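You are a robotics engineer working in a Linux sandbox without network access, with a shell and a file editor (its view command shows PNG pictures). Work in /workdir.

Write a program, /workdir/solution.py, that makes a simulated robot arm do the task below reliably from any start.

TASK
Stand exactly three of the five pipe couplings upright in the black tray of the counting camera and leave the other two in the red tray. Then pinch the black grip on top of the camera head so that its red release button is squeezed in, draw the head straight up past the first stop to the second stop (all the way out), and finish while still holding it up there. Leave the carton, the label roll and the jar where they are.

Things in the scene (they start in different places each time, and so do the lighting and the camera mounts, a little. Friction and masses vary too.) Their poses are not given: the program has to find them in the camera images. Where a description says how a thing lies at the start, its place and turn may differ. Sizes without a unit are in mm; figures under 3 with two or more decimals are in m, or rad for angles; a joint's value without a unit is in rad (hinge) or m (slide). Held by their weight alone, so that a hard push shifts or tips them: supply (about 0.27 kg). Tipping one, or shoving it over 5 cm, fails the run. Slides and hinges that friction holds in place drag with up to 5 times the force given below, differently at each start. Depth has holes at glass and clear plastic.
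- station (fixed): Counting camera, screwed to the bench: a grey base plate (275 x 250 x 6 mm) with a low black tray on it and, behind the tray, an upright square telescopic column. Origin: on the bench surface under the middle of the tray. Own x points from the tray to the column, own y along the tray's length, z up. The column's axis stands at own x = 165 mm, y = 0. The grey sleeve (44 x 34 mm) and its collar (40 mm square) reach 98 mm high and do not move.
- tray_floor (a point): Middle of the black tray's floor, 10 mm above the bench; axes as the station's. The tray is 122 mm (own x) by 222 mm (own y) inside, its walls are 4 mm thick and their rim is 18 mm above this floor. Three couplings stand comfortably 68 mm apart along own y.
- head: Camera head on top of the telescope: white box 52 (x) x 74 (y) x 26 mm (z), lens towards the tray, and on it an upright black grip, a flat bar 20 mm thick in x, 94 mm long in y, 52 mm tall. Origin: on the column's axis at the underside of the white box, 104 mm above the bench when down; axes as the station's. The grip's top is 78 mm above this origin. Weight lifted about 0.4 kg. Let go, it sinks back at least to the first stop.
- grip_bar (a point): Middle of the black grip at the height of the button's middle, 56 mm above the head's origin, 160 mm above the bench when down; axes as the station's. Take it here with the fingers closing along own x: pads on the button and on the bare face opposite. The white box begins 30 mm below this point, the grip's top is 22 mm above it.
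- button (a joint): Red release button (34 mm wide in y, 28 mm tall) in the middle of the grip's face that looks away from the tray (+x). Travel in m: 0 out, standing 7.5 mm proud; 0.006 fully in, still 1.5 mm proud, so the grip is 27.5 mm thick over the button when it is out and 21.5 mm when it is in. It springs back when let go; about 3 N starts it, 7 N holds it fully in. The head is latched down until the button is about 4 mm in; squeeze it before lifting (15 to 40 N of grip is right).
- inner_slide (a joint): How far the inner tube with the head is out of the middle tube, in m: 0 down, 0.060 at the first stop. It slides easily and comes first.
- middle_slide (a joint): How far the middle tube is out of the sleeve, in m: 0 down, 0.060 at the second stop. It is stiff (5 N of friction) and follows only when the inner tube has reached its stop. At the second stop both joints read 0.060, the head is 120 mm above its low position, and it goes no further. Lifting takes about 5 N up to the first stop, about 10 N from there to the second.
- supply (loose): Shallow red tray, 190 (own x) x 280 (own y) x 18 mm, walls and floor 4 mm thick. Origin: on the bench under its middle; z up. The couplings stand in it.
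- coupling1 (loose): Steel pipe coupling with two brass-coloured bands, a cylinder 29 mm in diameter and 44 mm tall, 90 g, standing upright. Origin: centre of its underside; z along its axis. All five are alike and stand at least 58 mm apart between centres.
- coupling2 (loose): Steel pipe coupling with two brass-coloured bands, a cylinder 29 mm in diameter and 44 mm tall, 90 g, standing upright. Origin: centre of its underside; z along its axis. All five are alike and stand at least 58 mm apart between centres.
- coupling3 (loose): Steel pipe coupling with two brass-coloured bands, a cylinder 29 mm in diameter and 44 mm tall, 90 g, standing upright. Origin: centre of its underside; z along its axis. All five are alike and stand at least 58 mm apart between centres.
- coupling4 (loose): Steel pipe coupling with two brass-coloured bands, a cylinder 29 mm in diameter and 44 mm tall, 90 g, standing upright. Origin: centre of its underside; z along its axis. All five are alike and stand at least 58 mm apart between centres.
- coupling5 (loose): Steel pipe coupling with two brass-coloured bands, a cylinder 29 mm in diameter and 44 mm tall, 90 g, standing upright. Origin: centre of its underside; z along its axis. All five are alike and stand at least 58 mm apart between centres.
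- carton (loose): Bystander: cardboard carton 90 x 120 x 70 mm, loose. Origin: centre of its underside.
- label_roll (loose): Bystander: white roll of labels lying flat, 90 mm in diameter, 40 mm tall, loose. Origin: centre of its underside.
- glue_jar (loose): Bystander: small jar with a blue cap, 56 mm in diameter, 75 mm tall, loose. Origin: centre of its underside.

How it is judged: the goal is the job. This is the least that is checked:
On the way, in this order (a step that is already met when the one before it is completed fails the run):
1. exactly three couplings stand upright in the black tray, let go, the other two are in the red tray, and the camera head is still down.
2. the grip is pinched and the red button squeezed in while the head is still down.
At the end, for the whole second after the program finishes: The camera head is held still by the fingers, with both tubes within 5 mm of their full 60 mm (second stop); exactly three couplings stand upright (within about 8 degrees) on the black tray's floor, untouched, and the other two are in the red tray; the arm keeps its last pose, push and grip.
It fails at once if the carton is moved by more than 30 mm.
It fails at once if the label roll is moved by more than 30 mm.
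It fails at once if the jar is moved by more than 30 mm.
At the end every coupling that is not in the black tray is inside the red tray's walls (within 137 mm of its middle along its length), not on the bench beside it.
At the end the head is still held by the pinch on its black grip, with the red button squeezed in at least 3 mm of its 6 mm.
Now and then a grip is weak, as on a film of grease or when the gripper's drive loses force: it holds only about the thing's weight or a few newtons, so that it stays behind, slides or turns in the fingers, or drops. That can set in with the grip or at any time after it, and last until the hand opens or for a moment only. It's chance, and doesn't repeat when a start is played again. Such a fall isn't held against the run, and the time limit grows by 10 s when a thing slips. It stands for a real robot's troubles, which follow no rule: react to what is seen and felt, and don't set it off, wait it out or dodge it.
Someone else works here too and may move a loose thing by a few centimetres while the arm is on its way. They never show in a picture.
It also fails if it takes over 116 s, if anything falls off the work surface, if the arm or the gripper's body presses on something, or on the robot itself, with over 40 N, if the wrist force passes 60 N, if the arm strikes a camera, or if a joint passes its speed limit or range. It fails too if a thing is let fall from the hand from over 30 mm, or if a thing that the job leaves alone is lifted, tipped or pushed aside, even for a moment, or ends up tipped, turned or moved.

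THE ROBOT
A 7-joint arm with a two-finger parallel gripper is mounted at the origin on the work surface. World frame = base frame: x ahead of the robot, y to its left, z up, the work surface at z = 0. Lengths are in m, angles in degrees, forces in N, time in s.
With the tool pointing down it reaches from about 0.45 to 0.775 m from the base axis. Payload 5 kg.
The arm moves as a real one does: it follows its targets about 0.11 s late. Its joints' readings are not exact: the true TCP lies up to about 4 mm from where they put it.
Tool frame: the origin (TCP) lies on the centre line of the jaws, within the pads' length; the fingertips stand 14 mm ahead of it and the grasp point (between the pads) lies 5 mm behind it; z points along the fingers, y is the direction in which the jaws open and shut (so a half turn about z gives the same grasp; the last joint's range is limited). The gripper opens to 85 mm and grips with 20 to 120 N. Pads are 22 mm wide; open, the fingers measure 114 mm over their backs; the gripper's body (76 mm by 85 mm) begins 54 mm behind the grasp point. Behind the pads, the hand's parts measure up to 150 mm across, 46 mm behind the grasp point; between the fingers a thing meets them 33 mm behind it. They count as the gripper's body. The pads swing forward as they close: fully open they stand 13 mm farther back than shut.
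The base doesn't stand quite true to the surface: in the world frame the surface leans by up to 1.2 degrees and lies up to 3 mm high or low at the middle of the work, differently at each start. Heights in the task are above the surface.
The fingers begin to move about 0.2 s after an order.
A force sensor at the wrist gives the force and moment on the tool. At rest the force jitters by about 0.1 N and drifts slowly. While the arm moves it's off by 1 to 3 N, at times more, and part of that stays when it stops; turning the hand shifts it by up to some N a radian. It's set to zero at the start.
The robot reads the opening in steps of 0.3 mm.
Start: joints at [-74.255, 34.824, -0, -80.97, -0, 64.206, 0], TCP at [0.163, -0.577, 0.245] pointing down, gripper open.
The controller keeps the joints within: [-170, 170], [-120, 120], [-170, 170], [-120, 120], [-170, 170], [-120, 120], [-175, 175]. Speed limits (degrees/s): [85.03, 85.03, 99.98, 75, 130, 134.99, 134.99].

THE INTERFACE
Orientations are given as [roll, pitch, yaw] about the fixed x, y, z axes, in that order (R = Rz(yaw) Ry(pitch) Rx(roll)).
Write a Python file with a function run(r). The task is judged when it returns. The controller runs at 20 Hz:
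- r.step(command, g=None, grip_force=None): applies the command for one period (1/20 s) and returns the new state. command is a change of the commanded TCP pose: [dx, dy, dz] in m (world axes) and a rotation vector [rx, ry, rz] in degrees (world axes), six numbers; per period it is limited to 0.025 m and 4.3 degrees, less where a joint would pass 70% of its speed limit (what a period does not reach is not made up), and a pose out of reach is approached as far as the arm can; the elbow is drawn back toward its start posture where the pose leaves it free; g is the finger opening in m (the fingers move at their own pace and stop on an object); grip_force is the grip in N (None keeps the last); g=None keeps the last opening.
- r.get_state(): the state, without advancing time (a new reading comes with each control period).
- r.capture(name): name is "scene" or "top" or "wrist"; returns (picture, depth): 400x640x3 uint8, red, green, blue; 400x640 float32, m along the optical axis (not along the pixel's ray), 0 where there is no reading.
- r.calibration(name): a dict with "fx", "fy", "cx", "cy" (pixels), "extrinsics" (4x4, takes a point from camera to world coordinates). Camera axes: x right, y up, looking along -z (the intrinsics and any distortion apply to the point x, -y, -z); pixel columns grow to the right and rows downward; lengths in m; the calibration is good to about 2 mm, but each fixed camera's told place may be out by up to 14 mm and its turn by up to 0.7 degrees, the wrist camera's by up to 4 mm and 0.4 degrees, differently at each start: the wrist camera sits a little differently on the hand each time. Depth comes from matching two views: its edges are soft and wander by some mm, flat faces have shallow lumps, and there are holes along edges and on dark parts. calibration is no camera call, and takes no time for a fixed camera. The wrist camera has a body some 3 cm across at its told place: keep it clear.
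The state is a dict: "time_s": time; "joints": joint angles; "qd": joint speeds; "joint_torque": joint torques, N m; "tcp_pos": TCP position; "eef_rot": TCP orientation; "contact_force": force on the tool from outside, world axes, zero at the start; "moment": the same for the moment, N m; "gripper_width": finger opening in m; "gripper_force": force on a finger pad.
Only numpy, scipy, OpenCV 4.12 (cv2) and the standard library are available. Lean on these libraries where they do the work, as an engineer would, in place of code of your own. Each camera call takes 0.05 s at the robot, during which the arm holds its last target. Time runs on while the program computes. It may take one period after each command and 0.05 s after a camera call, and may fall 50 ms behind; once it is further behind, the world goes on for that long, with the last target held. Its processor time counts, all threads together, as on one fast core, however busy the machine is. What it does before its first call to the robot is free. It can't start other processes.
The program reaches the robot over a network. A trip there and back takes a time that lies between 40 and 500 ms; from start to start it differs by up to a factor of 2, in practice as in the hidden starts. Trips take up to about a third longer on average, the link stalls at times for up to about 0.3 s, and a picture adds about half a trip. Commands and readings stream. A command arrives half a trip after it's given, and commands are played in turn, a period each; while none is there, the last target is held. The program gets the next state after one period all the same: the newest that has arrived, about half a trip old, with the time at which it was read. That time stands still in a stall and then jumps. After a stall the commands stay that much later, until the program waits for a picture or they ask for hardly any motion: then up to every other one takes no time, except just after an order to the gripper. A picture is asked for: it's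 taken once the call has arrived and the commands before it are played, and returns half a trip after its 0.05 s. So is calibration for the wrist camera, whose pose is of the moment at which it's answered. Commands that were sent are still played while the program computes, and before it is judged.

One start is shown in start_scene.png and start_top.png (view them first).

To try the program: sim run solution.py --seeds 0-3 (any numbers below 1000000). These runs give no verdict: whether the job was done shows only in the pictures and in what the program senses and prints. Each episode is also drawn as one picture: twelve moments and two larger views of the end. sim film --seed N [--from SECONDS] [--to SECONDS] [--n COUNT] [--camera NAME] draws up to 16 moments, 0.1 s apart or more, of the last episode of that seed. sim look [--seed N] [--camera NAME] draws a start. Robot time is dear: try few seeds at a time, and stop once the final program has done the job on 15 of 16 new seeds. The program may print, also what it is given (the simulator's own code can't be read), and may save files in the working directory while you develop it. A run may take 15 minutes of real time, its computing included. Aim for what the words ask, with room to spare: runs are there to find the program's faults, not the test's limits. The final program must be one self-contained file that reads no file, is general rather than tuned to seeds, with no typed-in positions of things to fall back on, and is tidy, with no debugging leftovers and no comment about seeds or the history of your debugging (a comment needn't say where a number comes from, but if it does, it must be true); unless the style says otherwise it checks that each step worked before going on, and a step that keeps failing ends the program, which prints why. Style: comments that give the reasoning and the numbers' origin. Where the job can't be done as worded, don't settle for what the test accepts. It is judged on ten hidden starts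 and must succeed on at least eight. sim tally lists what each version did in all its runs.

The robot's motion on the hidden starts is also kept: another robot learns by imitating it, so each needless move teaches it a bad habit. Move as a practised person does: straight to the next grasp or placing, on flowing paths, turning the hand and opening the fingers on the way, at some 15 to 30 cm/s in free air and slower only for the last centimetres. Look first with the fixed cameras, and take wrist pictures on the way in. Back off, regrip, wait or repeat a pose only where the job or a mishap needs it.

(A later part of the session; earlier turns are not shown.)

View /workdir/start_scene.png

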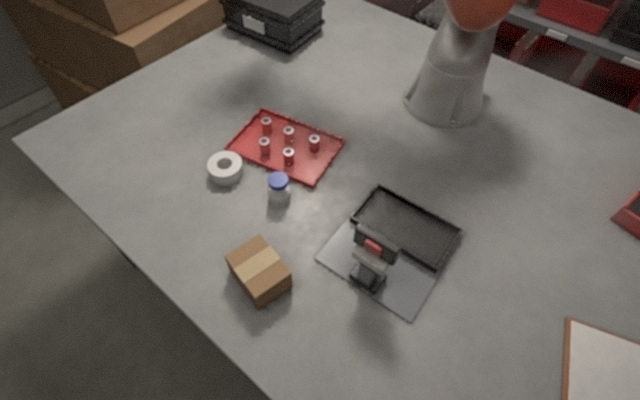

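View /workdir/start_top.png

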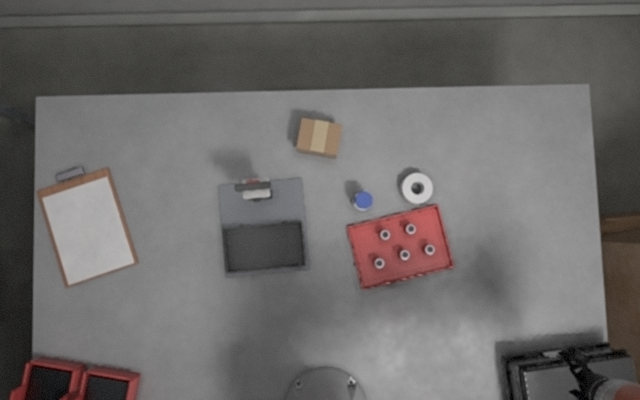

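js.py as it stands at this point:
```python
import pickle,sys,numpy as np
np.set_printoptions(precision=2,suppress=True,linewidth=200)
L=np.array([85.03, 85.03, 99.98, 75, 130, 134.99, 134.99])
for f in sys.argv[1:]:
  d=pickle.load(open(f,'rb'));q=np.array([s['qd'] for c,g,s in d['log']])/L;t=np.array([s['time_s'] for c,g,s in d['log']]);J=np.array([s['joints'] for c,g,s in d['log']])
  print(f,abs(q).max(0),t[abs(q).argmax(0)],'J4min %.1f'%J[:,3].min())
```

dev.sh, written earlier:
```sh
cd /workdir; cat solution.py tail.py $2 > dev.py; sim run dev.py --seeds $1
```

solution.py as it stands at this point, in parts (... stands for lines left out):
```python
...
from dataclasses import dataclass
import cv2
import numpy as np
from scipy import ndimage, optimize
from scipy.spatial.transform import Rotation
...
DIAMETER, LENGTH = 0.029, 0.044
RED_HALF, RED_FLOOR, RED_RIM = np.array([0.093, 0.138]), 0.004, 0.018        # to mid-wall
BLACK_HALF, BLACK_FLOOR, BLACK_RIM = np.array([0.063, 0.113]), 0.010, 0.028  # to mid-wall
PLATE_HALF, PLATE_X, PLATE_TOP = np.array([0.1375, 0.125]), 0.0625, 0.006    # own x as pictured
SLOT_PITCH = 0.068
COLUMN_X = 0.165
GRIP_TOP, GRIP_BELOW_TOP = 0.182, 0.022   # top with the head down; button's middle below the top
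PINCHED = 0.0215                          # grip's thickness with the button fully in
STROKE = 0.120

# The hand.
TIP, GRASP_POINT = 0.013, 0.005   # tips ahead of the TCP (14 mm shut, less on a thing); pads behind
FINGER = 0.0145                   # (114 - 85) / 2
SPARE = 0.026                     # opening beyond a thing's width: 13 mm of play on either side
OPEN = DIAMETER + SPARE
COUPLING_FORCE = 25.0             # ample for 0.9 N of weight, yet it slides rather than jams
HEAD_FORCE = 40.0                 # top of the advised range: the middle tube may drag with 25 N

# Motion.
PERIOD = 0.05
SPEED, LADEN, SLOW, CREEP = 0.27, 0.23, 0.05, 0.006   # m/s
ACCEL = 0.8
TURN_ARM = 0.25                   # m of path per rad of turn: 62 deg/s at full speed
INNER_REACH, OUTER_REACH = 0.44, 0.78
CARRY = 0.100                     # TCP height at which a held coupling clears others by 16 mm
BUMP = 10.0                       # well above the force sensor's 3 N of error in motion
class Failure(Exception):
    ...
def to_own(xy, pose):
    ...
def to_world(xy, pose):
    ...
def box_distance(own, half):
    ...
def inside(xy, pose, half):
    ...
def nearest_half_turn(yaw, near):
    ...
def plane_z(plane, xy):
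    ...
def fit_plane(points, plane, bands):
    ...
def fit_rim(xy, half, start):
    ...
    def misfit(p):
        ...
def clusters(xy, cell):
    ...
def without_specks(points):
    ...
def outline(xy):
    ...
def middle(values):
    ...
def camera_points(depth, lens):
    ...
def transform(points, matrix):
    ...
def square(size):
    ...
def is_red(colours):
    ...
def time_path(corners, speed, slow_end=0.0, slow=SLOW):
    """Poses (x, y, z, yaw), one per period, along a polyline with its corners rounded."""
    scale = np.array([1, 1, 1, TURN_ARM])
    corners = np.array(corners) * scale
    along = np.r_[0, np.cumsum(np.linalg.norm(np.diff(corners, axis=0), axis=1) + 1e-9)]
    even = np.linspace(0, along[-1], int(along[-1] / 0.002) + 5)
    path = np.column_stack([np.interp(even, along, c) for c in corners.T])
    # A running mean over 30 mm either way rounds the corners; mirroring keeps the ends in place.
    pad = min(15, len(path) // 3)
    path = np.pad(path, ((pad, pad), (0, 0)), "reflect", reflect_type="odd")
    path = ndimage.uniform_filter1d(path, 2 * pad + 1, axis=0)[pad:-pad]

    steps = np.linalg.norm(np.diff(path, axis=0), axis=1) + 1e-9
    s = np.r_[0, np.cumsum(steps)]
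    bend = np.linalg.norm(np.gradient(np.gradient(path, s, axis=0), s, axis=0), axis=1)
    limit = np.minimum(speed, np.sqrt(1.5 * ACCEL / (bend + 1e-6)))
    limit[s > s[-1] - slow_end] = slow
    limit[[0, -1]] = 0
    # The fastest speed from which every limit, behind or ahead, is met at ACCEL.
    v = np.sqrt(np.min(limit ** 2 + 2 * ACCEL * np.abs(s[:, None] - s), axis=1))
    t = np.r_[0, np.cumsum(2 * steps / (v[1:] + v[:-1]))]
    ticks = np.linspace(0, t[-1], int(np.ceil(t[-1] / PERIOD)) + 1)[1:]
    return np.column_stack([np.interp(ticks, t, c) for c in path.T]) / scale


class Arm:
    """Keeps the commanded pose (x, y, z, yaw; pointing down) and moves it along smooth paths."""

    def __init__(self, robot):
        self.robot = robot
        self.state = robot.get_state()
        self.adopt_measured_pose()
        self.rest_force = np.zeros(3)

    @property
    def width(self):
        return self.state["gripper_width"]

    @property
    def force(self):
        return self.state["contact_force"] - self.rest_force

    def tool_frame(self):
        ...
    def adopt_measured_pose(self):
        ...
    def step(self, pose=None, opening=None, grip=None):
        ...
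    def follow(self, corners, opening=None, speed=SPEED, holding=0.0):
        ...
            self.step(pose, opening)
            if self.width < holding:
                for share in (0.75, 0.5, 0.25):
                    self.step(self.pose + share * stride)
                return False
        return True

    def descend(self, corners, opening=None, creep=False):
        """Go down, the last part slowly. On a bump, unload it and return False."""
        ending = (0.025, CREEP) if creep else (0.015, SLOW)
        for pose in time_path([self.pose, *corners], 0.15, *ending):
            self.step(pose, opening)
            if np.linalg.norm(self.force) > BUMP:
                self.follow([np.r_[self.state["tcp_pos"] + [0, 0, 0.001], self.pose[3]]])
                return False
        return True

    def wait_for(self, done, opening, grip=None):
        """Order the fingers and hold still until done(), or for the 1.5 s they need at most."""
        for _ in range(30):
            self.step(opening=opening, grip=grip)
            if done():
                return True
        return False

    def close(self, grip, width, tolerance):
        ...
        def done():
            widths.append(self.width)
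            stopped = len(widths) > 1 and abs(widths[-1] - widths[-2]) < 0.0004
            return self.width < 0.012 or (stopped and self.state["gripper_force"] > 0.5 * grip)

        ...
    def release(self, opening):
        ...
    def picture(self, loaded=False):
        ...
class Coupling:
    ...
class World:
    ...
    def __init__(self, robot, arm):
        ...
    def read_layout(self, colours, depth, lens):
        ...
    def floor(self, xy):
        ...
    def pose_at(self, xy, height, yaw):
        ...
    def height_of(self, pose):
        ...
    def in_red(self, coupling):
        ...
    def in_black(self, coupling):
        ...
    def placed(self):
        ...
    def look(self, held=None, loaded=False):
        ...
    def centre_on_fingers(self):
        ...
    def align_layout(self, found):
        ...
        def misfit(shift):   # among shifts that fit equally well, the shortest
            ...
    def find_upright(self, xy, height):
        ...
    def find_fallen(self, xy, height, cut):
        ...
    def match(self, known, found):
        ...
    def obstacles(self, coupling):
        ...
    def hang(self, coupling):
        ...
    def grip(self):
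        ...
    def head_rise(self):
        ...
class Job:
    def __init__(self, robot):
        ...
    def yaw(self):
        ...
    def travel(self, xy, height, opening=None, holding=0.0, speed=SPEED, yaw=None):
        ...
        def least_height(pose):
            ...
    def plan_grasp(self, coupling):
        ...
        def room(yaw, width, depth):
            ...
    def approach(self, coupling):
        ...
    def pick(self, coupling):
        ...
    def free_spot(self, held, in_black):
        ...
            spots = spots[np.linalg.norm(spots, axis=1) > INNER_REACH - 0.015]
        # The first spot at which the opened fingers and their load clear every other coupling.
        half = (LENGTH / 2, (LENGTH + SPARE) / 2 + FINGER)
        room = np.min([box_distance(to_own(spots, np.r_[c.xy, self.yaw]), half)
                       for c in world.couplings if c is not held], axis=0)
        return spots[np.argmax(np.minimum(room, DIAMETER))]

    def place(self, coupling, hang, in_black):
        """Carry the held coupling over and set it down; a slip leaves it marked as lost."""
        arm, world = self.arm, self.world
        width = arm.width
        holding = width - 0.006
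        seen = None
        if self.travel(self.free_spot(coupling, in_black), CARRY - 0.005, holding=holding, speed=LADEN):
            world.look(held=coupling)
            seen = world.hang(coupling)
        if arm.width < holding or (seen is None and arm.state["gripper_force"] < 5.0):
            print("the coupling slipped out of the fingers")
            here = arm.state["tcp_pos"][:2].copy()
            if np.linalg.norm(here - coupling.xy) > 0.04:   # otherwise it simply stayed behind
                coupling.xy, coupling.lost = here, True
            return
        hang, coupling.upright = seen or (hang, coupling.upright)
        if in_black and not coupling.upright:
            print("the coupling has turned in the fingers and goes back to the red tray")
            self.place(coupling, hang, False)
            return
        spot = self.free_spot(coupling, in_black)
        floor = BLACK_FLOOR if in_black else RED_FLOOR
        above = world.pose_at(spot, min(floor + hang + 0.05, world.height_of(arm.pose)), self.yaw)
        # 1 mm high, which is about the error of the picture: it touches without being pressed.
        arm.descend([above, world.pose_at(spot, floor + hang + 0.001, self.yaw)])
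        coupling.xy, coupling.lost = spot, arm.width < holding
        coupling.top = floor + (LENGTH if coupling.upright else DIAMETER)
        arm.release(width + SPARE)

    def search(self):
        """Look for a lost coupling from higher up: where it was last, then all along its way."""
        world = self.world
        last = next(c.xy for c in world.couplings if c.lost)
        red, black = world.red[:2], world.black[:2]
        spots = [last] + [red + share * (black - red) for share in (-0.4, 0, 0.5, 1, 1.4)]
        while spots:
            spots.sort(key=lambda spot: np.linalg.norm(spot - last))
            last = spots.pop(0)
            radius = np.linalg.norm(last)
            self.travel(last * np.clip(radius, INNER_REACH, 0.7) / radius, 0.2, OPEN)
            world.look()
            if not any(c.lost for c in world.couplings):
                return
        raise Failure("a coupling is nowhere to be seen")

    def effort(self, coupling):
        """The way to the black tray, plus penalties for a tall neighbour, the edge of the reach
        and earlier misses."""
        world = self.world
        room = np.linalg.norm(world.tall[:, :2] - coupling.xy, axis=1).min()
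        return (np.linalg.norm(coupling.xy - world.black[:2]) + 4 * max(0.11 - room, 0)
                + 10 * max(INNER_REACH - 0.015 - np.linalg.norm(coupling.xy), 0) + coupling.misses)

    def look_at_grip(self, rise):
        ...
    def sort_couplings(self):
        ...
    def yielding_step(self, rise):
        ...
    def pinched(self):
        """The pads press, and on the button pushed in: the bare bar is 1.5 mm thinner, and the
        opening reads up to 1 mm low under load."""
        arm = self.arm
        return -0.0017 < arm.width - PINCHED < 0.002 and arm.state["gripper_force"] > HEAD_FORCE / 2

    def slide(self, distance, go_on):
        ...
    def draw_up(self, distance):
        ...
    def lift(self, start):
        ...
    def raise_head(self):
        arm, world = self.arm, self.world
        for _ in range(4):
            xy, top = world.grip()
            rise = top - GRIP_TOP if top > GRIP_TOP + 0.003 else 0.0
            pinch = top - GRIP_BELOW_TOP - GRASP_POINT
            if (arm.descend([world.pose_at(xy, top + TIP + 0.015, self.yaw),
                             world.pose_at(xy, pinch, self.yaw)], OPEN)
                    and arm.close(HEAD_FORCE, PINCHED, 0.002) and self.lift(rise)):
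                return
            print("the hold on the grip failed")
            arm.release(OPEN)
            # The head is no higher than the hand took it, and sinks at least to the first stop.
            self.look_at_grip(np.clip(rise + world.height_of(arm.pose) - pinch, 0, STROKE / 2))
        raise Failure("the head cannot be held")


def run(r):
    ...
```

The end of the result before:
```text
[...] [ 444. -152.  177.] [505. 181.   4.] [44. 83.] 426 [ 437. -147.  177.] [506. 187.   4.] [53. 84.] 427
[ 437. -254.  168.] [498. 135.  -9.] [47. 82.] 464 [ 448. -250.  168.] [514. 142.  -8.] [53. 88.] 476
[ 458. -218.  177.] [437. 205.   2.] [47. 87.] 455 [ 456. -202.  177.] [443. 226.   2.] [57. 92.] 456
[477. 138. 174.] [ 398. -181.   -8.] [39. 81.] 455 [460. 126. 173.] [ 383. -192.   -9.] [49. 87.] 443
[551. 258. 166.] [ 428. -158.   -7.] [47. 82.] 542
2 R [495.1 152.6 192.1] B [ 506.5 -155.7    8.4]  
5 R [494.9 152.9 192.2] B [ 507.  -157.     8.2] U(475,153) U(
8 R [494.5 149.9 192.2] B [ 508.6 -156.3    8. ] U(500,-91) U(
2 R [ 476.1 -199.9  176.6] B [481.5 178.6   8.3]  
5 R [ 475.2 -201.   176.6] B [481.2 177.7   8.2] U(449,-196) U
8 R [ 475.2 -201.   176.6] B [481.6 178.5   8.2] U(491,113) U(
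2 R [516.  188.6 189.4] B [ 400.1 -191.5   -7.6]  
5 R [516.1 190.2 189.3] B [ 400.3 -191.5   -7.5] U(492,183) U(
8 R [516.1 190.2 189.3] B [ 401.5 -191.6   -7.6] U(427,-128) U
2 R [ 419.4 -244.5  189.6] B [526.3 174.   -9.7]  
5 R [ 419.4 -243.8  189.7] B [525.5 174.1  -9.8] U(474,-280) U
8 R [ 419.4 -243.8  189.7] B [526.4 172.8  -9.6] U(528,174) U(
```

```bash
cd /workdir; sed -i 's/+ 10 \* max(INNER_REACH - 0.015 - np/+ 10 * max(INNER_REACH - np/' solution.py; python3 js.py rec/r2228545.pkl rec/r2247752.pkl; (cat fault.py; echo "DROPS={2:17};HEAD=3;HEADLEN=16") > f2.py;  bash dev.sh 13-14 f2.py | cut -c1-230 | sed 's/pl \[[^]]*\]//'
```

```text
rec/r2228545.pkl [0.41 0.32 0.02 0.68 0.01 0.22 0.34] [ 5.58  5.12  2.63 26.18  2.63 25.58  2.48] J4min -118.5
rec/r2247752.pkl [0.6  0.3  0.62 0.56 0.47 0.29 0.36] [10.23  6.92 10.23 39.82 10.23  8.07  9.58] J4min -118.6
seed 13: ran (55.63 s, 0.15 s of it while the program computed)
  peaks (forces smoothed over 0.04 s; joint_speed as a share of its limit): {'wrist_N': 31.23, 'joint_speed': 0.54}
  printed:
    0.0 look 23ms  R [550.5 257.9 165.5] B [ 428.1 -157.7   -7.4] U-(605,281,48) U-(526,270,48) U-(540,345,48) U-(586,212,48) U-(510,184,48)
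        centre_on_fingers [2.7]
    4.6 look 44ms  R [537.5 248.6 165.9] B [ 418.6 -170.4   -7.4] U-(596,268,48) U+(515,256,48) U-(531,333,48) U+(574,201,48) U+(501,171,48)
        grasp dyaw 0 w 29 h 35 room 6.0
        closed 6.2 w 27.0 gf 26 [-0.8 -0.3  4.8]
    9.2 look 38ms  R [537.5 248.6 165.9] B [ 414.6 -171.1   -6.8] U-(596,268,48) U-(515,256,48) U-(531,333,48) U-(574,201,48) U+(501,171,48)
        hang [  31.4 1000. ]
        released 10.4 maxF 1.1
    13.3 look 41ms  R [539.  248.6 165.6] B [ 414.6 -171.1   -6.8] U+(595,267,48) U-(515,256,48) U-(531,333,48) U+(576,202,48) U-(421,-240,54)
        grasp dyaw 0 w 29 h 35 room 6.0
        closed 14.8 w 27.0 gf 26 [-0.1 -0.1  3.4]
    ## drop injected 15.6167 [571.4 189.7  99.1]
    the coupling slipped out of the fingers
    17.8 look 38ms  R [536.9 246.5 165.6] B [ 416.5 -170.9   -6.6] U-(595,267,48) U-(515,256,48) U-(531,333,48) F+(470,36,29) U-(421,-240,54)
    19.1 look 39ms  R [536.9 246.4 165.8] B [ 416.6 -170.    -6.7] U-(595,267,48) U-(515,256,48) U-(531,333,48) F+(471,36,29) U-(421,-240,54)
        grasp dyaw 5 w 44 h 22 room 6.0
    19.9 look 36ms  R [536.9 246.2 166. ] B [ 416.6 -170.2   -6.6] U-(595,267,48) U-(515,256,48) U-(531,333,48) F+(470,36,29) U-(421,-240,54)
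        grasp dyaw 4 w 44 h 22 room 6.0
        closed 21.5 w 43.3 gf 25 [-0.7 -0.1  6.9]
    23.6 look 48ms  R [537.3 248.1 166.1] B [ 416.6 -170.2   -6.6] U-(595,267,48) U+(515,257,48) U-(531,333,48) F+(470,36,29) U-(421,-240,54)
        hang [23.  0.]
        released 24.9 maxF 1.8
    26.3 look 43ms  R [537.5 248.1 166.1] B [ 416.6 -170.2   -6.6] U+(593,267,48) U+(515,256,48) U+(531,334,48) F+(526,203,33) U-(421,-240,54)
        grasp dyaw 0 w 29 h 35 room 6.0
        closed 27.8 w 27.3 gf 25 [-0.6 -0.3  4.3]
    30.9 look 39ms  R [537.5 248.1 166.1] B [ 414.9 -172.2   -6.6] U-(593,267,48) U+(515,256,48) U-(531,334,48) F-(526,203,33) U+(422,-240,54)
        hang [  31.5 1000. ]
        released 32.1 maxF 2.0
    35.1 look 30ms  R [538.  247.1 166.1] B [ 414.9 -172.2   -6.6] U+(594,269,48) U-(429,-174,54) U+(532,335,48) F-(526,203,33) U-(422,-240,54)
        grasp dyaw 0 w 29 h 35 room 6.0
        closed 36.6 w 27.0 gf 26 [-0.1 -0.3  3.4]
    39.8 look 39ms  R [538.  247.1 166.1] B [ 415.4 -172.3   -6.7] U-(594,269,48) U+(430,-173,54) U+(532,335,48) F-(526,203,33) U-(422,-240,54)
        hang [  31.3 1000. ]
        released 41.1 maxF 1.3
    43.2 look 41ms  R [538.  247.1 166.1] B [ 416.  -171.8   -6.8] U-(594,269,48) U+(431,-175,54) U+(439,-109,54) F-(526,203,33) U+(423,-241,54)
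        grip [ 581.1 -193.6  181.6]
        closed 44.9 w 20.7 gf 41 [-2.3  0.4 12.3]
    ## head let go 44.9 [ 581.1 -193.7  157.8]
        drawn 45.4 None [-0.2 -0.6 -8.3] w 21.2
    45.9 look 38ms  R [538.  247.1 166.1] B [ 415.8 -171.5   -6.8] U-(594,269,48) U+(431,-175,54) U+(439,-108,54) F-(526,203,33) U+(423,-241,54)
        head_rise [ 7.9 23.7]
    the hold on the grip failed
        released 46.7 maxF 0.8
    47.8 look 36ms  R [538.  247.1 166.1] B [ 415.1 -171.4   -6.6] U-(594,269,48) U+(430,-175,54) U+(438,-108,55) F-(526,203,33) U+(423,-240,54)
        grip [ 580.4 -193.2  189.7]
        closed 49.6 w 20.7 gf 43 [ 2.5 -0.3 -0.1]
        drawn 52.3 None [  1.7  -2.  -20.6] w 20.7
    52.8 look 37ms  R [538.  247.1 166.1] B [ 415.5 -171.6   -6.8] U-(594,269,48) U+(430,-175,54) U+(438,-108,54) F-(526,203,33) U+(423,-241,54)
        head_rise [120.   1.]
    done: three couplings stand in the black tray and the head is held at the second stop
    end F [  2.4  -1.8 -20.1] w 20.7
    rec/r2258904.pkl
seed 14: ran (55.2 s, 0.1 s of it while the program computed)
  peaks (forces smoothed over 0.04 s; joint_speed as a share of its limit): {'wrist_N': 31.61, 'joint_speed': 0.54}
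  printed:
    0.0 look 23ms  R [537.1 239.2 186.8] B [ 416.6 -213.5   10.7] U-(514,234,48) U-(504,318,48) U-(519,159,48) U-(569,279,48) U-(588,204,48)
        centre_on_fingers [1.4]
    4.4 look 45ms  R [540.9 227.  186.1] B [ 423.4 -226.3   10.7] U+(521,221,48) U-(511,305,48) U+(527,146,48) U-(576,266,48) U+(592,191,48)
        grasp dyaw 0 w 29 h 35 room 6.0
        closed 6.0 w 27.3 gf 26 [-0.9 -0.5  4.8]
    9.1 look 37ms  R [540.9 227.  186.1] B [ 415.9 -225.2   10.2] U-(521,221,48) U-(511,305,48) U+(527,146,48) U-(576,266,48) U-(592,191,48)
        hang [  31.3 1000. ]
        released 10.3 maxF 1.5
    13.4 look 38ms  R [542.7 227.3 186.1] B [ 415.9 -225.2   10.2] U-(521,221,48) U-(511,305,48) U-(443,-289,54) U+(576,264,48) U+(594,191,48)
        grasp dyaw 0 w 29 h 35 room 6.0
        closed 15.0 w 27.3 gf 26 [-0.5 -0.2  3.6]
    ## drop injected 15.775 [588.1 174.7 108.8]
    the coupling slipped out of the fingers
    17.7 look 36ms  R [540.5 225.7 186. ] B [ 415.8 -224.5   10.4] U-(521,221,48) U-(511,305,48) U-(443,-289,54) U-(576,264,48) F+(641,50,29)
    19.1 look 38ms  R [542.  224.6 186.2] B [ 415.8 -224.5   10.4] U-(521,221,48) U-(511,305,48) U-(443,-289,54) U-(576,264,48) F+(642,49,29)
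        grasp dyaw -14 w 44 h 22 room 6.0
    20.2 look 46ms  R [543.3 224.7 186.1] B [ 415.8 -224.5   10.4] U-(521,221,48) U-(511,305,48) U-(443,-289,54) U-(576,264,48) F+(642,49,29)
        grasp dyaw -15 w 44 h 22 room 6.0
        closed 21.8 w 43.3 gf 25 [0.  0.1 3.5]
    23.6 look 38ms  R [540.4 226.7 186.4] B [ 415.8 -224.5   10.4] U+(521,221,48) U-(511,305,48) U-(443,-289,54) U-(576,264,48) F+(642,49,29)
        hang [23.5  0. ]
        released 24.9 maxF 1.2
    26.3 look 39ms  R [541.  226.8 186.4] B [ 415.8 -224.5   10.4] U+(521,222,48) U+(510,306,48) U-(443,-289,54) U-(576,264,48) F+(546,168,33)
        grasp dyaw 0 w 29 h 35 room 6.0
        closed 27.8 w 27.3 gf 26 [-1.  -0.2  4.6]
    30.8 look 36ms  R [541.  226.8 186.4] B [ 416.2 -226.5   10.4] U+(521,222,48) U-(510,306,48) U+(443,-289,54) U-(576,264,48) F-(546,168,33)
        hang [  31.3 1000. ]
        released 32.1 maxF 1.3
    35.1 look 33ms  R [542.3 225.7 186.6] B [ 416.2 -226.5   10.4] U-(431,-224,54) U+(511,308,48) U-(443,-289,54) U+(575,266,48) F-(546,168,33)
        grasp dyaw 0 w 29 h 35 room 6.0
        closed 36.6 w 27.3 gf 26 [-0.7 -0.3  4.3]
    39.8 look 35ms  R [542.3 225.7 186.6] B [ 416.5 -226.5   10.4] U+(431,-223,54) U+(511,308,48) U-(443,-289,54) U-(575,266,48) F-(546,168,33)
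        hang [  31.3 1000. ]
        released 41.0 maxF 2.1
    43.1 look 44ms  R [542.3 225.7 186.6] B [ 417.9 -225.1   10.6] U+(434,-224,54) U+(422,-158,54) U+(446,-289,54) U-(575,266,48) F-(546,168,33)
        grip [ 577.9 -196.3  181.3]
        closed 44.7 w 21.0 gf 43 [0.3 0.9 8.5]
    ## head let go 44.8167 [ 578.3 -196.4  158.8]
        drawn 45.3 None [ 3.7  0.5 -2.9] w 25.5
    45.7 look 36ms  R [542.3 225.7 186.6] B [ 417.4 -224.8   10.4] U+(434,-224,54) U+(421,-158,54) U+(446,-288,54) U-(575,266,48) F-(546,168,33)
        head_rise [12.2 23. ]
    the hold on the grip failed
        released 46.6 maxF 3.5
    47.7 look 40ms  R [542.3 225.7 186.6] B [ 417.5 -224.8   10.4] U+(434,-224,54) U+(421,-158,54) U+(446,-289,54) U-(575,266,48) F-(546,168,33)
        grip [ 577.2 -195.8  193.1]
        closed 49.5 w 20.7 gf 44 [2.9 1.  0.1]
        drawn 52.0 None [  4.7  -0.2 -23. ] w 20.7
    52.4 look 35ms  R [542.3 225.7 186.6] B [ 417.5 -224.9   10.4] U+(434,-223,54) U+(422,-158,54) U+(446,-289,54) U-(575,266,48) F-(546,168,33)
        head_rise [120.    0.7]
    done: three couplings stand in the black tray and the head is held at the second stop
    end F [  4.4  -0.4 -20.6] w 20.7
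    rec/r2258806.pkl
seed 13 drawn, picture: /workdir/pics/film_49_13.png
seed 14 drawn, picture: /workdir/pics/film_49_14.png
2 run
```

```bash
cd /workdir; cat eh.py > edit7.py; cat >> edit7.py <<'E'
between("    def descend(","    def wait_for",'''    def descend(self, corners, opening=None, creep=False):
        """Go down, the last part slowly. Stops short and returns False on a bump, or if the pads
        lose their pressure: shut fingers must not come down on what has dropped out of them."""
        ending = (0.025, CREEP) if creep else (0.015, SLOW)
        pressure = self.pressure if self.pressure > LIMP else 0.0
        for pose in time_path([self.pose, *corners], 0.15, *ending):
            self.step(pose, opening)
            if np.linalg.norm(self.force) > BUMP or (pressure and self.pressure < pressure / 2):
                self.follow([np.r_[self.state["tcp_pos"] + [0, 0, 0.001], self.pose[3]]])
                return False
        return True

''')
rep('''    @property
    def force(self):''','''    @property
    def pressure(self):
        return self.state["gripper_force"]

    @property
    def force(self):''')
rep('stopped and self.state["gripper_force"] > 0.5 * grip','stopped and self.pressure > grip / 2')
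rep('arm.state["gripper_force"] > HEAD_FORCE / 2','arm.pressure > HEAD_FORCE / 2')
rep("HEAD_FORCE = 40.0 ","LIMP = 1.0                        # pad force below which nothing is held\nHEAD_FORCE = 40.0 ")
between("    def place(","    def search",'''    def place(self, coupling, hang, in_black):
        """Carry the held coupling over and set it down, or note where it slipped out."""
        arm, world = self.arm, self.world
        width = arm.width
        holding = width - 0.006
        floor = BLACK_FLOOR if in_black else RED_FLOOR
        kept = self.travel(self.free_spot(coupling, in_black), CARRY - 0.005, None, holding, LADEN)
        for _ in range(3):
            if kept:
                world.look(held=coupling)
                seen = world.hang(coupling)
                kept = arm.width > holding and (seen is not None or arm.pressure > LIMP)
            if not kept:
                print("the coupling slipped out of the fingers")
                here = arm.state["tcp_pos"][:2].copy()
                if np.linalg.norm(here - coupling.xy) > 0.04:   # otherwise it just stayed behind
                    coupling.xy, coupling.lost = here, True
                return
            hang, coupling.upright = seen or (hang, coupling.upright)
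            if in_black and not coupling.upright:
                print("the coupling has turned in the fingers and goes back to the red tray")
                self.place(coupling, hang, False)
                return
            spot = self.free_spot(coupling, in_black)
            above = min(floor + hang + 0.05, world.height_of(arm.pose))
            # 1 mm high, which is about the error of the picture: it lands without being pressed.
            if arm.descend([world.pose_at(spot, h, self.yaw) for h in (above, floor + hang + 0.001)]):
                coupling.xy, coupling.lost = spot, arm.width < holding
                coupling.top = floor + (LENGTH if coupling.upright else DIAMETER)
                arm.release(width + SPARE)
                return
            print("the coupling slid or met something on the way down")
        raise Failure("the coupling cannot be set down")

''')
rep("        for _ in range(4):\n            xy, top = world.grip()\n            rise = top - GRIP_TOP if top > GRIP_TOP + 0.003 else 0.0",
"        for attempt in range(4):\n            xy, top = world.grip()\n            rise = max(top - GRIP_TOP, 0.0) if attempt else 0.0   # it starts latched down")
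rep("            # The head is no higher than the hand took it, and sinks at least to the first stop.\n","            # Whether or not it has sunk, the head is no higher than the hand took it.\n")
rep("- pinch, 0, STROKE / 2))","- pinch, 0, STROKE))")
open('solution.py','w').write(s)
E
python3 edit7.py; cat solution.py; awk 'length>100' solution.py
```

```text
"""Stand three couplings in the counting camera's tray, then draw its head up to the second stop.

The top camera gives the layout. Each grasp and each placing is then corrected from one wrist
picture on the way in. The hand points down and, where there is room, closes along the station's
own x throughout: that suits the row of couplings and the grip alike, so it hardly has to turn.

Lengths are in m, angles in rad, forces in N. A "height" is measured from the bench, and a planar
pose is (x, y, yaw). Sizes of things and of the hand are those of the task description.
"""
from dataclasses import dataclass

import cv2
import numpy as np
from scipy import ndimage, optimize
from scipy.spatial.transform import Rotation

# The things.
DIAMETER, LENGTH = 0.029, 0.044
RED_HALF, RED_FLOOR, RED_RIM = np.array([0.093, 0.138]), 0.004, 0.018        # to mid-wall
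BLACK_HALF, BLACK_FLOOR, BLACK_RIM = np.array([0.063, 0.113]), 0.010, 0.028  # to mid-wall
PLATE_HALF, PLATE_X, PLATE_TOP = np.array([0.1375, 0.125]), 0.0625, 0.006    # own x as pictured
SLOT_PITCH = 0.068
COLUMN_X = 0.165
GRIP_TOP, GRIP_BELOW_TOP = 0.182, 0.022   # top with the head down; button's middle below the top
PINCHED = 0.0215                          # grip's thickness with the button fully in
STROKE = 0.120

# The hand.
TIP, GRASP_POINT = 0.013, 0.005   # tips ahead of the TCP (14 mm shut, less on a thing); pads behind
FINGER = 0.0145                   # (114 - 85) / 2
SPARE = 0.026                     # opening beyond a thing's width: 13 mm of play on either side
OPEN = DIAMETER + SPARE
COUPLING_FORCE = 25.0             # ample for 0.9 N of weight, yet it slides rather than jams
LIMP = 1.0                        # pad force below which nothing is held
HEAD_FORCE = 40.0                 # top of the advised range: the middle tube may drag with 25 N

# Motion.
PERIOD = 0.05
SPEED, LADEN, SLOW, CREEP = 0.27, 0.23, 0.05, 0.006   # m/s
ACCEL = 0.8
TURN_ARM = 0.25                   # m of path per rad of turn: 62 deg/s at full speed
INNER_REACH, OUTER_REACH = 0.44, 0.78
CARRY = 0.100                     # TCP height at which a held coupling clears others by 16 mm
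BUMP = 10.0                       # well above the force sensor's 3 N of error in motion


class Failure(Exception):
    """A step that cannot be done; the message says why."""


# ---------------------------------------------------------------- geometry

def to_own(xy, pose):
    c, s = np.cos(pose[2]), np.sin(pose[2])
    return (np.asarray(xy) - pose[:2]) @ np.array([[c, -s], [s, c]])


def to_world(xy, pose):
    c, s = np.cos(pose[2]), np.sin(pose[2])
    return np.asarray(xy) @ np.array([[c, s], [-s, c]]) + pose[:2]


def box_distance(own, half):
    """Signed distance from a centred rectangle's outline, negative inside."""
    dx, dy = np.abs(own[..., 0]) - half[0], np.abs(own[..., 1]) - half[1]
    return np.hypot(np.maximum(dx, 0), np.maximum(dy, 0)) + np.minimum(np.maximum(dx, dy), 0)


def inside(xy, pose, half):
    own = to_own(xy, pose)
    return (np.abs(own[..., 0]) < half[0]) & (np.abs(own[..., 1]) < half[1])


def nearest_half_turn(yaw, near):
    """A half turn gives the same grasp: take the one nearest to `near`."""
    return near + (yaw - near + np.pi / 2) % np.pi - np.pi / 2


def plane_z(plane, xy):
    return np.asarray(xy) @ plane[:2] + plane[2]


def fit_plane(points, plane, bands):
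    """Refit z = a x + b y + c to the points that lie within ever narrower bands around it."""
    terms = np.c_[points[:, :2], np.ones(len(points))]
    plane = plane + [0, 0, np.median(points[:, 2] - terms @ plane)]
    for band in bands:
        near = np.abs(points[:, 2] - terms @ plane) < band
        plane = np.linalg.lstsq(terms[near], points[near, 2], rcond=None)[0]
    return plane


def fit_rim(xy, half, start):
    """Fit a tray's outline to rim points; whatever they leave open stays as in `start`."""
    xy = xy[box_distance(to_own(xy, start), half) < 0.05]
    if len(xy) < 100:
        return start
    xy, pose = xy[::len(xy) // 500 + 1], start

    def misfit(p):
        return np.r_[box_distance(to_own(xy, p), half), 0.1 * (p - start) * [1, 1, 0.1]]

    for scale in (0.012, 0.003):   # first wide enough to catch the rim, then a wall's thickness
        pose = optimize.least_squares(misfit, pose, loss="cauchy", f_scale=scale,
                                      x_scale=[1, 1, 8], xtol=1e-4, max_nfev=25).x
    # Only a wall of which 40 mm are in view, away from the corners, fixes the direction across it.
    own = to_own(xy, pose)
    beyond = np.abs(own) - half
    on_wall = (np.abs(beyond) < 0.004) & (beyond[:, ::-1] < -0.008)
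    fixed = np.array([len(np.unique(own[on_wall[:, k], 1 - k] // 0.005)) >= 8 for k in (0, 1)])
    if not fixed.any():
        return start
    return np.r_[to_world(to_own(start[:2], pose) * ~fixed, pose), pose[2]]


def clusters(xy, cell):
    """Index arrays of the groups of points that hang together when seen from above."""
    if len(xy) == 0:
        return []
    cells = tuple(((xy - xy.min(0)) / cell).astype(int).T)
    grid = np.zeros((cells[0].max() + 1, cells[1].max() + 1), bool)
    grid[cells] = True
    labels = ndimage.label(grid, np.ones((3, 3)))[0][cells]
    return [index[0] for index in ndimage.value_indices(labels).values()]


def without_specks(points):
    """Drop stray depth readings: a surface puts many points into each 4 mm cube."""
    cubes = np.floor(points / 0.004).astype(np.int64) @ [1 << 24, 1 << 12, 1]
    _, cube, count = np.unique(cubes, return_inverse=True, return_counts=True)
    return points[count[cube] > 5]


def outline(xy):
    """Smallest rectangle around points: centre, long side, short side, long side's direction."""
    centre, (a, b), angle = cv2.minAreaRect((xy * 1000).astype(np.float32))
    return (np.array(centre) / 1000, max(a, b) / 1000, min(a, b) / 1000,
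            np.radians(angle + (90 if b > a else 0)))


def middle(values):
    """Middle of an extent, which holes in the depth do not shift as they would the mean."""
    return np.percentile(values, [3, 97], axis=0).mean(0)


def camera_points(depth, lens):
    rows, cols = np.indices(depth.shape, np.float32)
    return np.dstack([(cols - lens["cx"]) / lens["fx"] * depth,
                      (lens["cy"] - rows) / lens["fy"] * depth, -depth])


def transform(points, matrix):
    return points @ matrix[:3, :3].T + matrix[:3, 3]


def square(size):
    return np.ones((size, size), np.uint8)


def is_red(colours):
    """By differences, which glare leaves as they are; cardboard has far more green than blue."""
    r, g, b = colours.astype(np.int16).T
    return (r - np.maximum(g, b) > 20) & (r - g > 2 * (g - b))


# ---------------------------------------------------------------- the arm

def time_path(corners, speed, slow_end=0.0, slow=SLOW):
    """Poses (x, y, z, yaw), one per period, along a polyline with its corners rounded."""
    scale = np.array([1, 1, 1, TURN_ARM])
    corners = np.array(corners) * scale
    along = np.r_[0, np.cumsum(np.linalg.norm(np.diff(corners, axis=0), axis=1) + 1e-9)]
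    even = np.linspace(0, along[-1], int(along[-1] / 0.002) + 5)
    path = np.column_stack([np.interp(even, along, c) for c in corners.T])
    # A running mean over 30 mm either way rounds the corners; mirroring keeps the ends in place.
    pad = min(15, len(path) // 3)
    path = np.pad(path, ((pad, pad), (0, 0)), "reflect", reflect_type="odd")
    path = ndimage.uniform_filter1d(path, 2 * pad + 1, axis=0)[pad:-pad]

    steps = np.linalg.norm(np.diff(path, axis=0), axis=1) + 1e-9
    s = np.r_[0, np.cumsum(steps)]
    bend = np.linalg.norm(np.gradient(np.gradient(path, s, axis=0), s, axis=0), axis=1)
    limit = np.minimum(speed, np.sqrt(1.5 * ACCEL / (bend + 1e-6)))
    limit[s > s[-1] - slow_end] = slow
    limit[[0, -1]] = 0
    # The fastest speed from which every limit, behind or ahead, is met at ACCEL.
    v = np.sqrt(np.min(limit ** 2 + 2 * ACCEL * np.abs(s[:, None] - s), axis=1))
    t = np.r_[0, np.cumsum(2 * steps / (v[1:] + v[:-1]))]
    ticks = np.linspace(0, t[-1], int(np.ceil(t[-1] / PERIOD)) + 1)[1:]
    return np.column_stack([np.interp(ticks, t, c) for c in path.T]) / scale


class Arm:
    """Keeps the commanded pose (x, y, z, yaw; pointing down) and moves it along smooth paths."""

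    def __init__(self, robot):
        self.robot = robot
        self.state = robot.get_state()
        self.adopt_measured_pose()
        self.rest_force = np.zeros(3)

    @property
    def width(self):
        return self.state["gripper_width"]

    @property
    def pressure(self):
        return self.state["gripper_force"]

    @property
    def force(self):
        return self.state["contact_force"] - self.rest_force

    def tool_frame(self):
        frame = np.eye(4)
        frame[:3, :3] = Rotation.from_euler("xyz", self.state["eef_rot"], degrees=True).as_matrix()
        frame[:3, 3] = self.state["tcp_pos"]
        return frame

    def adopt_measured_pose(self):
        self.turn = Rotation.from_matrix(self.tool_frame()[:3, :3])
        yaw = np.radians(self.state["eef_rot"][2])
        self.pose = np.r_[self.state["tcp_pos"], yaw - 2 * np.pi * (yaw > np.pi / 2)]

    def step(self, pose=None, opening=None, grip=None):
        pose = self.pose if pose is None else np.array(pose)
        turn = Rotation.from_euler("xyz", [np.pi, 0, pose[3]])
        command = np.r_[pose[:3] - self.pose[:3], (turn * self.turn.inv()).as_rotvec(degrees=True)]
        self.state = self.robot.step(command, g=opening, grip_force=grip)
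        self.pose, self.turn = pose, turn

    def follow(self, corners, opening=None, speed=SPEED, holding=0.0):
        """Flow through the corners. Stops, and returns False, if the fingers shut below
        `holding`: what they held has gone."""
        for pose in time_path([self.pose, *corners], speed):
            stride = pose - self.pose
            self.step(pose, opening)
            if self.width < holding:
                for share in (0.75, 0.5, 0.25):
                    self.step(self.pose + share * stride)
                return False
        return True

    def descend(self, corners, opening=None, creep=False):
        """Go down, the last part slowly. Stops short and returns False on a bump, or if the pads
        lose their pressure: shut fingers must not come down on what has dropped out of them."""
        ending = (0.025, CREEP) if creep else (0.015, SLOW)
        pressure = self.pressure if self.pressure > LIMP else 0.0
        for pose in time_path([self.pose, *corners], 0.15, *ending):
            self.step(pose, opening)
            if np.linalg.norm(self.force) > BUMP or (pressure and self.pressure < pressure / 2):
                self.follow([np.r_[self.state["tcp_pos"] + [0, 0, 0.001], self.pose[3]]])
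                return False
        return True

    def wait_for(self, done, opening, grip=None):
        """Order the fingers and hold still until done(), or for the 1.5 s they need at most."""
        for _ in range(30):
            self.step(opening=opening, grip=grip)
            if done():
                return True
        return False

    def close(self, grip, width, tolerance):
        """Shut the fingers. True if they come to press on something of the expected width."""
        widths = []

        def done():
            widths.append(self.width)
            stopped = len(widths) > 1 and abs(widths[-1] - widths[-2]) < 0.0004
            return self.width < 0.012 or (stopped and self.pressure > grip / 2)

        return self.wait_for(done, 0.0, grip) and abs(self.width - width) < tolerance

    def release(self, opening):
        free = min(self.width + 0.005, opening - 0.002)
        if not self.wait_for(lambda: self.width > free, opening):
            raise Failure("the fingers do not open")

    def picture(self, loaded=False):
        """A wrist picture, once the arm has made up its lag of two periods."""
        self.step()
        self.step()
        colours, depth = self.robot.capture("wrist")
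        self.state = self.robot.get_state()
        if not loaded:
            self.rest_force = self.state["contact_force"]
            # The controller drops what a period cannot reach, so the sum of commands may be off.
            if np.linalg.norm(self.state["tcp_pos"] - self.pose[:3]) > 0.002:
                self.adopt_measured_pose()
        return colours, depth


# ---------------------------------------------------------------- what is where

@dataclass(eq=False)
class Coupling:
    xy: np.ndarray
    top: float              # height of its highest part
    upright: bool = True
    axis: float = 0.0       # direction of a fallen one
    seen: bool = False      # in the latest wrist picture
    lost: bool = False      # last known at xy, but no longer there
    misses: int = 0         # tries on which the hand could not get at it


class World:
    """The bench plane, both trays, the couplings and all that stands tall, as last seen."""

    def __init__(self, robot, arm):
        self.arm = arm
        self.lens = robot.calibration("wrist")
        self.mount = np.linalg.inv(arm.tool_frame()) @ self.lens["extrinsics"]
        self.aligned = False
        try:
            self.read_layout(*robot.capture("top"), robot.calibration("top"))
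        except Failure:   # glare that blinds one fixed camera does not reach the other
            self.read_layout(*robot.capture("scene"), robot.calibration("scene"))

    def read_layout(self, colours, depth, lens):
        points = transform(camera_points(depth, lens), lens["extrinsics"])
        radius = np.hypot(points[..., 0], points[..., 1])
        # The work lies ahead of the robot and about within reach; the arm is parked to the side.
        work = ((depth > 0) & (radius > 0.28) & (radius < 0.88)
                & (points[..., 0] > 0.55 * radius) & (np.abs(points[..., 2]) < 0.25))
        points, colours = points[work], colours[work]
        self.plane = fit_plane(points[::5], np.zeros(3), (0.02, 0.008, 0.004))
        xy = points[:, :2]
        height = points[:, 2] - plane_z(self.plane, xy)
        self.tall = np.c_[xy, height][height > 0.06][::3]

        red = xy[is_red(colours) & (height < 0.03)]
        shapes = [outline(red[i]) for i in clusters(red, 0.006)]
        shapes = [s for s in shapes if abs(s[1] - 0.28) < 0.04 and abs(s[2] - 0.19) < 0.04]
        if not shapes:
            raise Failure("the fixed cameras show no red tray")
        self.red = np.r_[shapes[0][0], shapes[0][3] + np.pi / 2]

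        raised = np.flatnonzero(inside(xy, self.red, RED_HALF - 0.008) & (height > 0.027))
        blobs = sorted(clusters(xy[raised], 0.005), key=len, reverse=True)[:5]
        if len(blobs) < 5:
            raise Failure("the fixed cameras show fewer than five couplings")
        self.couplings = [Coupling(xy[raised[i]].mean(0), RED_FLOOR + LENGTH) for i in blobs]

        # The grip is the only thing of its height, and the tray lies around it at a known
< truncated lines 346-580 >

        def least_height(pose):
            # Half sizes of fingers and body, with 25 mm to spare; the body begins 51 mm up.
            fingers = inside(world.tall[:, :2], pose, (0.045, 0.070))
            body = inside(world.tall[:, :2], pose, (0.065, 0.100))
            reach = (0.032 if holding else TIP) + 0.02
            return max(np.max(world.tall[fingers, 2] + reach, initial=0),
                       np.max(world.tall[body, 2] - 0.03, initial=0))

        least = np.array([least_height(p) for p in np.c_[line, yaws]])
        first = max(world.height_of(start), CARRY, least[0])
        heights = first + u * (max(height, least[-1]) - first)
        arch = np.clip(np.max((least - heights)[1:-1] / bow[1:-1]), 0, 0.5)
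        heights = np.minimum(heights + arch * bow, np.maximum(heights, least.max()))
        corners = [world.pose_at(*p) for p in zip(line, heights, yaws)]
        return self.arm.follow(corners, opening, speed, holding)

    def plan_grasp(self, coupling):
        """Yaw, width, TCP height and clearance of the grasp that has room and turns least."""
        if coupling.upright:   # pads on the upper 26 mm, so that it hangs straight
            options = [(self.yaw + a, DIAMETER, depth)
                       for depth in (0.026, 0.017) for a in np.radians(np.arange(-90, 90, 10))]
        else:                  # across it or end to end; against a wall, by the ends above the rim
            across, along = (nearest_half_turn(coupling.axis + a, self.yaw) for a in (0, np.pi / 2))
            options = [(across, DIAMETER, 0.020), (along, LENGTH, 0.020), (along, LENGTH, 0.009)]
        around = self.world.obstacles(coupling)

        def room(yaw, width, depth):
            # The hand widens from the fingers to its body, and higher still comes the camera.
            up = around[:, 2] - (coupling.top - depth)
            half = (np.interp(up, (0.025, 0.070, 0.115, 0.120), (0.013, 0.040, 0.040, 0.090)),
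                    np.interp(up, (0.025, 0.060), ((width + SPARE) / 2 + FINGER, 0.075)))
            own = to_own(around[:, :2], np.r_[coupling.xy, yaw])
            return np.min(box_distance(own, half)[up > -0.001], initial=0.006)

        yaw, width, depth = max(options, key=lambda o: room(*o) - 0.001 * abs(o[0] - self.yaw)
                                + 0.2 * o[2])
        return yaw, width, coupling.top - depth + TIP, room(yaw, width, depth)

    def approach(self, coupling):
        """Go above a coupling and see it there. A fallen one may still be rolling, so it has to
        show in the same place twice. Returns the grasp, or None."""
        world, yaw = self.world, None
        for count in range(10):
            before = coupling.xy
            if not 0.40 < np.linalg.norm(before) < OUTER_REACH:
                raise Failure("a coupling is out of reach")
            self.travel(before, CARRY, OPEN, yaw=yaw)
            world.look()
            if not coupling.seen:
                print("the coupling is not where it was")
                coupling.lost = True
                return None
            if not coupling.upright and world.in_red(coupling):
                return None   # it may lie there as one of the two spares
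            grasp = self.plan_grasp(coupling)
            if coupling.upright or (count and np.linalg.norm(coupling.xy - before) < 0.0015):
                return grasp
            yaw = grasp[0]
        return None

    def pick(self, coupling):
        """Fetch a coupling. Returns how far it reaches below the TCP, or None after a miss."""
        arm, world = self.arm, self.world
        grasp = self.approach(coupling)
        if grasp is None:
            return None
        yaw, width, height, room = grasp
        if room < 0.001:
            print("there is no room for the hand around the coupling")
            coupling.misses += 1
            return None
        above = world.pose_at(coupling.xy, coupling.top + TIP + 0.025, yaw)
        # The arm is stiff and the force is reported late: only at a creep is a bump harmless.
        corners = [above, world.pose_at(coupling.xy, height, yaw)]
        if not arm.descend(corners, width + SPARE, creep=room < 0.004):
            print("a finger met something on the way down")
            coupling.misses += 1
            return None
        if not arm.close(COUPLING_FORCE, width, 0.006):
            print("the fingers got no firm hold of the coupling")
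            arm.release(width + SPARE)
            return None
        return height - coupling.top + (LENGTH if coupling.upright else DIAMETER)

    def free_spot(self, held, in_black):
        """Where to set the held coupling down."""
        world = self.world
        if in_black:
            # Far slot first, so that nothing is carried over a placed one; the row moves outward
            # by up to 15 mm if the tray is at the edge of the reach. Odd places come last.
            side = np.sign(to_own(world.red[:2], world.black)[1])
            ends = to_world([[0, -SLOT_PITCH], [0, SLOT_PITCH]], world.black)
            x = np.clip(INNER_REACH + 0.01 - np.linalg.norm(ends, axis=1).min(), 0, 0.015)
            ys = side * np.r_[-SLOT_PITCH, 0, SLOT_PITCH, np.linspace(-0.085, 0.085, 35)]
            spots = to_world(np.c_[np.full(len(ys), x), ys], world.black)
        else:
            grid = np.mgrid[-0.03:0.031:0.015, -0.084:0.085:0.012].reshape(2, -1).T
            spots = to_world(grid[np.argsort(np.hypot(*grid.T))], world.red)
            spots = spots[np.linalg.norm(spots, axis=1) > INNER_REACH - 0.015]
        # The first spot at which the opened fingers and their load clear every other coupling.
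        half = (LENGTH / 2, (LENGTH + SPARE) / 2 + FINGER)
        room = np.min([box_distance(to_own(spots, np.r_[c.xy, self.yaw]), half)
                       for c in world.couplings if c is not held], axis=0)
        return spots[np.argmax(np.minimum(room, DIAMETER))]

    def place(self, coupling, hang, in_black):
        """Carry the held coupling over and set it down, or note where it slipped out."""
        arm, world = self.arm, self.world
        width = arm.width
        holding = width - 0.006
        floor = BLACK_FLOOR if in_black else RED_FLOOR
        kept = self.travel(self.free_spot(coupling, in_black), CARRY - 0.005, None, holding, LADEN)
        for _ in range(3):
            if kept:
                world.look(held=coupling)
                seen = world.hang(coupling)
                kept = arm.width > holding and (seen is not None or arm.pressure > LIMP)
            if not kept:
                print("the coupling slipped out of the fingers")
                here = arm.state["tcp_pos"][:2].copy()
                if np.linalg.norm(here - coupling.xy) > 0.04:   # otherwise it just stayed behind
                    coupling.xy, coupling.lost = here, True
                return
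            hang, coupling.upright = seen or (hang, coupling.upright)
            if in_black and not coupling.upright:
                print("the coupling has turned in the fingers and goes back to the red tray")
                self.place(coupling, hang, False)
                return
            spot = self.free_spot(coupling, in_black)
            above = min(floor + hang + 0.05, world.height_of(arm.pose))
            # 1 mm high, which is about the error of the picture: it lands without being pressed.
            if arm.descend([world.pose_at(spot, h, self.yaw) for h in (above, floor + hang + 0.001)]):
                coupling.xy, coupling.lost = spot, arm.width < holding
                coupling.top = floor + (LENGTH if coupling.upright else DIAMETER)
                arm.release(width + SPARE)
                return
            print("the coupling slid or met something on the way down")
        raise Failure("the coupling cannot be set down")

    def search(self):
        """Look for a lost coupling from higher up: where it was last, then all along its way."""
        world = self.world
        last = next(c.xy for c in world.couplings if c.lost)
        red, black = world.red[:2], world.black[:2]
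        spots = [last] + [red + share * (black - red) for share in (-0.4, 0, 0.5, 1, 1.4)]
        while spots:
            spots.sort(key=lambda spot: np.linalg.norm(spot - last))
            last = spots.pop(0)
            radius = np.linalg.norm(last)
            self.travel(last * np.clip(radius, INNER_REACH, 0.7) / radius, 0.2, OPEN)
            world.look()
            if not any(c.lost for c in world.couplings):
                return
        raise Failure("a coupling is nowhere to be seen")

    def effort(self, coupling):
        """The way to the black tray, plus penalties for a tall neighbour, the edge of the reach
        and earlier misses."""
        world = self.world
        room = np.linalg.norm(world.tall[:, :2] - coupling.xy, axis=1).min()
        return (np.linalg.norm(coupling.xy - world.black[:2]) + 4 * max(0.11 - room, 0)
                + 10 * max(INNER_REACH - np.linalg.norm(coupling.xy), 0) + coupling.misses)

    def look_at_grip(self, rise):
        """Go above the grip, from where the whole black tray shows too."""
        world = self.world
        # Up and outward is all elbow, the slowest joint, hence the lower speed.
        self.travel(to_world([COLUMN_X, 0], world.black), GRIP_TOP + rise + 0.05, OPEN, speed=0.21)
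        world.look()

    def sort_couplings(self):
        """Ends above the grip, having seen three couplings stand in the black tray."""
        world = self.world
        for _ in range(14):   # four rounds if all goes well
            if any(c.lost for c in world.couplings):
                self.search()
            placed = world.placed()
            strays = [c for c in world.couplings if c not in placed and not world.in_red(c)]
            stock = [c for c in world.couplings if c.upright and world.in_red(c)]
            if strays or len(placed) > 3:
                coupling = (strays or placed)[0]
            elif len(placed) == 3:
                self.look_at_grip(0.0)
                if world.placed() == placed and all(c.seen for c in placed):
                    return
                for coupling in placed:
                    coupling.lost |= not coupling.seen
                continue
            elif stock:
                coupling = min(stock, key=self.effort)
            else:
                raise Failure("too few couplings are left standing")
            if coupling.misses >= 3:
                raise Failure("the hand cannot get at a coupling")
            hang = self.pick(coupling)
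            if hang is not None:
                others = [c for c in world.placed() if c is not coupling]
                self.place(coupling, hang, coupling.upright and len(others) < 3)
        raise Failure("the couplings keep going astray")

    def yielding_step(self, rise):
        """Move along the column while giving way to sideways force: the head cannot."""
        arm, plane = self.arm, self.world.plane
        side = arm.force[:2]
        excess = side - np.clip(side, -3.0, 3.0)
        give = np.clip(0.00015 * excess, -0.004, 0.004) * PERIOD
        arm.step(arm.pose + np.r_[give - rise * plane[:2], rise, 0])
        if np.linalg.norm(arm.force) > 48.0:
            raise Failure("the head is jammed")

    def pinched(self):
        """The pads press, and on the button pushed in: the bare bar is 1.5 mm thinner, and the
        opening reads up to 1 mm low under load."""
        arm = self.arm
        return -0.0017 < arm.width - PINCHED < 0.002 and arm.pressure > HEAD_FORCE / 2

    def slide(self, distance, go_on):
        """Move along the column for as long as go_on() holds."""
        path = time_path([np.zeros(4), [0, 0, distance, 0]], 0.075, 0.005)
        for rise in np.diff(path[:, 2], prepend=0):
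            self.yielding_step(rise)
            if not go_on():
                return False
        return True

    def draw_up(self, distance):
        """Lift by `distance` and feel for the stop. Ends early if the pinch gives way."""
        arm = self.arm
        if not self.slide(max(distance - 0.001, 0.0005), self.pinched):
            return
        # Against the stop the force climbs by some 18 N per mm and is reported late, so the last
        # 3 mm are crept, and the overshoot that the delay causes is taken back.
        drag = -arm.force[2]
        for _ in range(20):
            self.yielding_step(0.003 * PERIOD)
            if -arm.force[2] > drag + 3.0:
                break
        self.yielding_step(-0.0007)

    def lift(self, start):
        """Draw the pinched head from `start` to the second stop, making up for any slide that the
        picture shows. If the hold is too poor, lower the head so that it can be let go."""
        arm, world = self.arm, self.world
        rise, base = start, arm.pose[2] - start
        for _ in range(3):
            self.draw_up(STROKE - rise)
            world.look(loaded=True)
            rise, slid = world.head_rise() or (0.0, np.inf)
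            # After sliding 20 mm the pads cover only the button's upper half.
            if slid > 0.02 or not self.pinched():
                break
            if rise > STROKE - 0.0025:
                return True
        rest = max(start, arm.pose[2] - base - STROKE / 2)   # the stiff middle tube stays out
        if rise > rest + 0.005:
            self.slide(rest - rise, lambda: arm.force[2] < BUMP / 2)
        return False

    def raise_head(self):
        arm, world = self.arm, self.world
        for attempt in range(4):
            xy, top = world.grip()
            rise = max(top - GRIP_TOP, 0.0) if attempt else 0.0   # it starts latched down
            pinch = top - GRIP_BELOW_TOP - GRASP_POINT
            if (arm.descend([world.pose_at(xy, top + TIP + 0.015, self.yaw),
                             world.pose_at(xy, pinch, self.yaw)], OPEN)
                    and arm.close(HEAD_FORCE, PINCHED, 0.002) and self.lift(rise)):
                return
            print("the hold on the grip failed")
            arm.release(OPEN)
            # Whether or not it has sunk, the head is no higher than the hand took it.
            self.look_at_grip(np.clip(rise + world.height_of(arm.pose) - pinch, 0, STROKE))
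        raise Failure("the head cannot be held")


def run(r):
    try:
        job = Job(r)
        job.sort_couplings()
        job.raise_head()
        print("done: three couplings stand in the black tray and the head is held at the second stop")
    except Failure as failure:
        print("stopped:", failure)
        own = (depth > 0) & inside(in_tool[..., :2], np.zeros(3), (0.05, 0.09)) & (in_tool[..., 2] < 0.02)
        good = (depth > 0) & (step < 0.035 * depth) & (cv2.dilate(own.view(np.uint8), square(7)) == 0)
            if arm.descend([world.pose_at(spot, h, self.yaw) for h in (above, floor + hang + 0.001)]):
        print("done: three couplings stand in the black tray and the head is held at the second stop")
```

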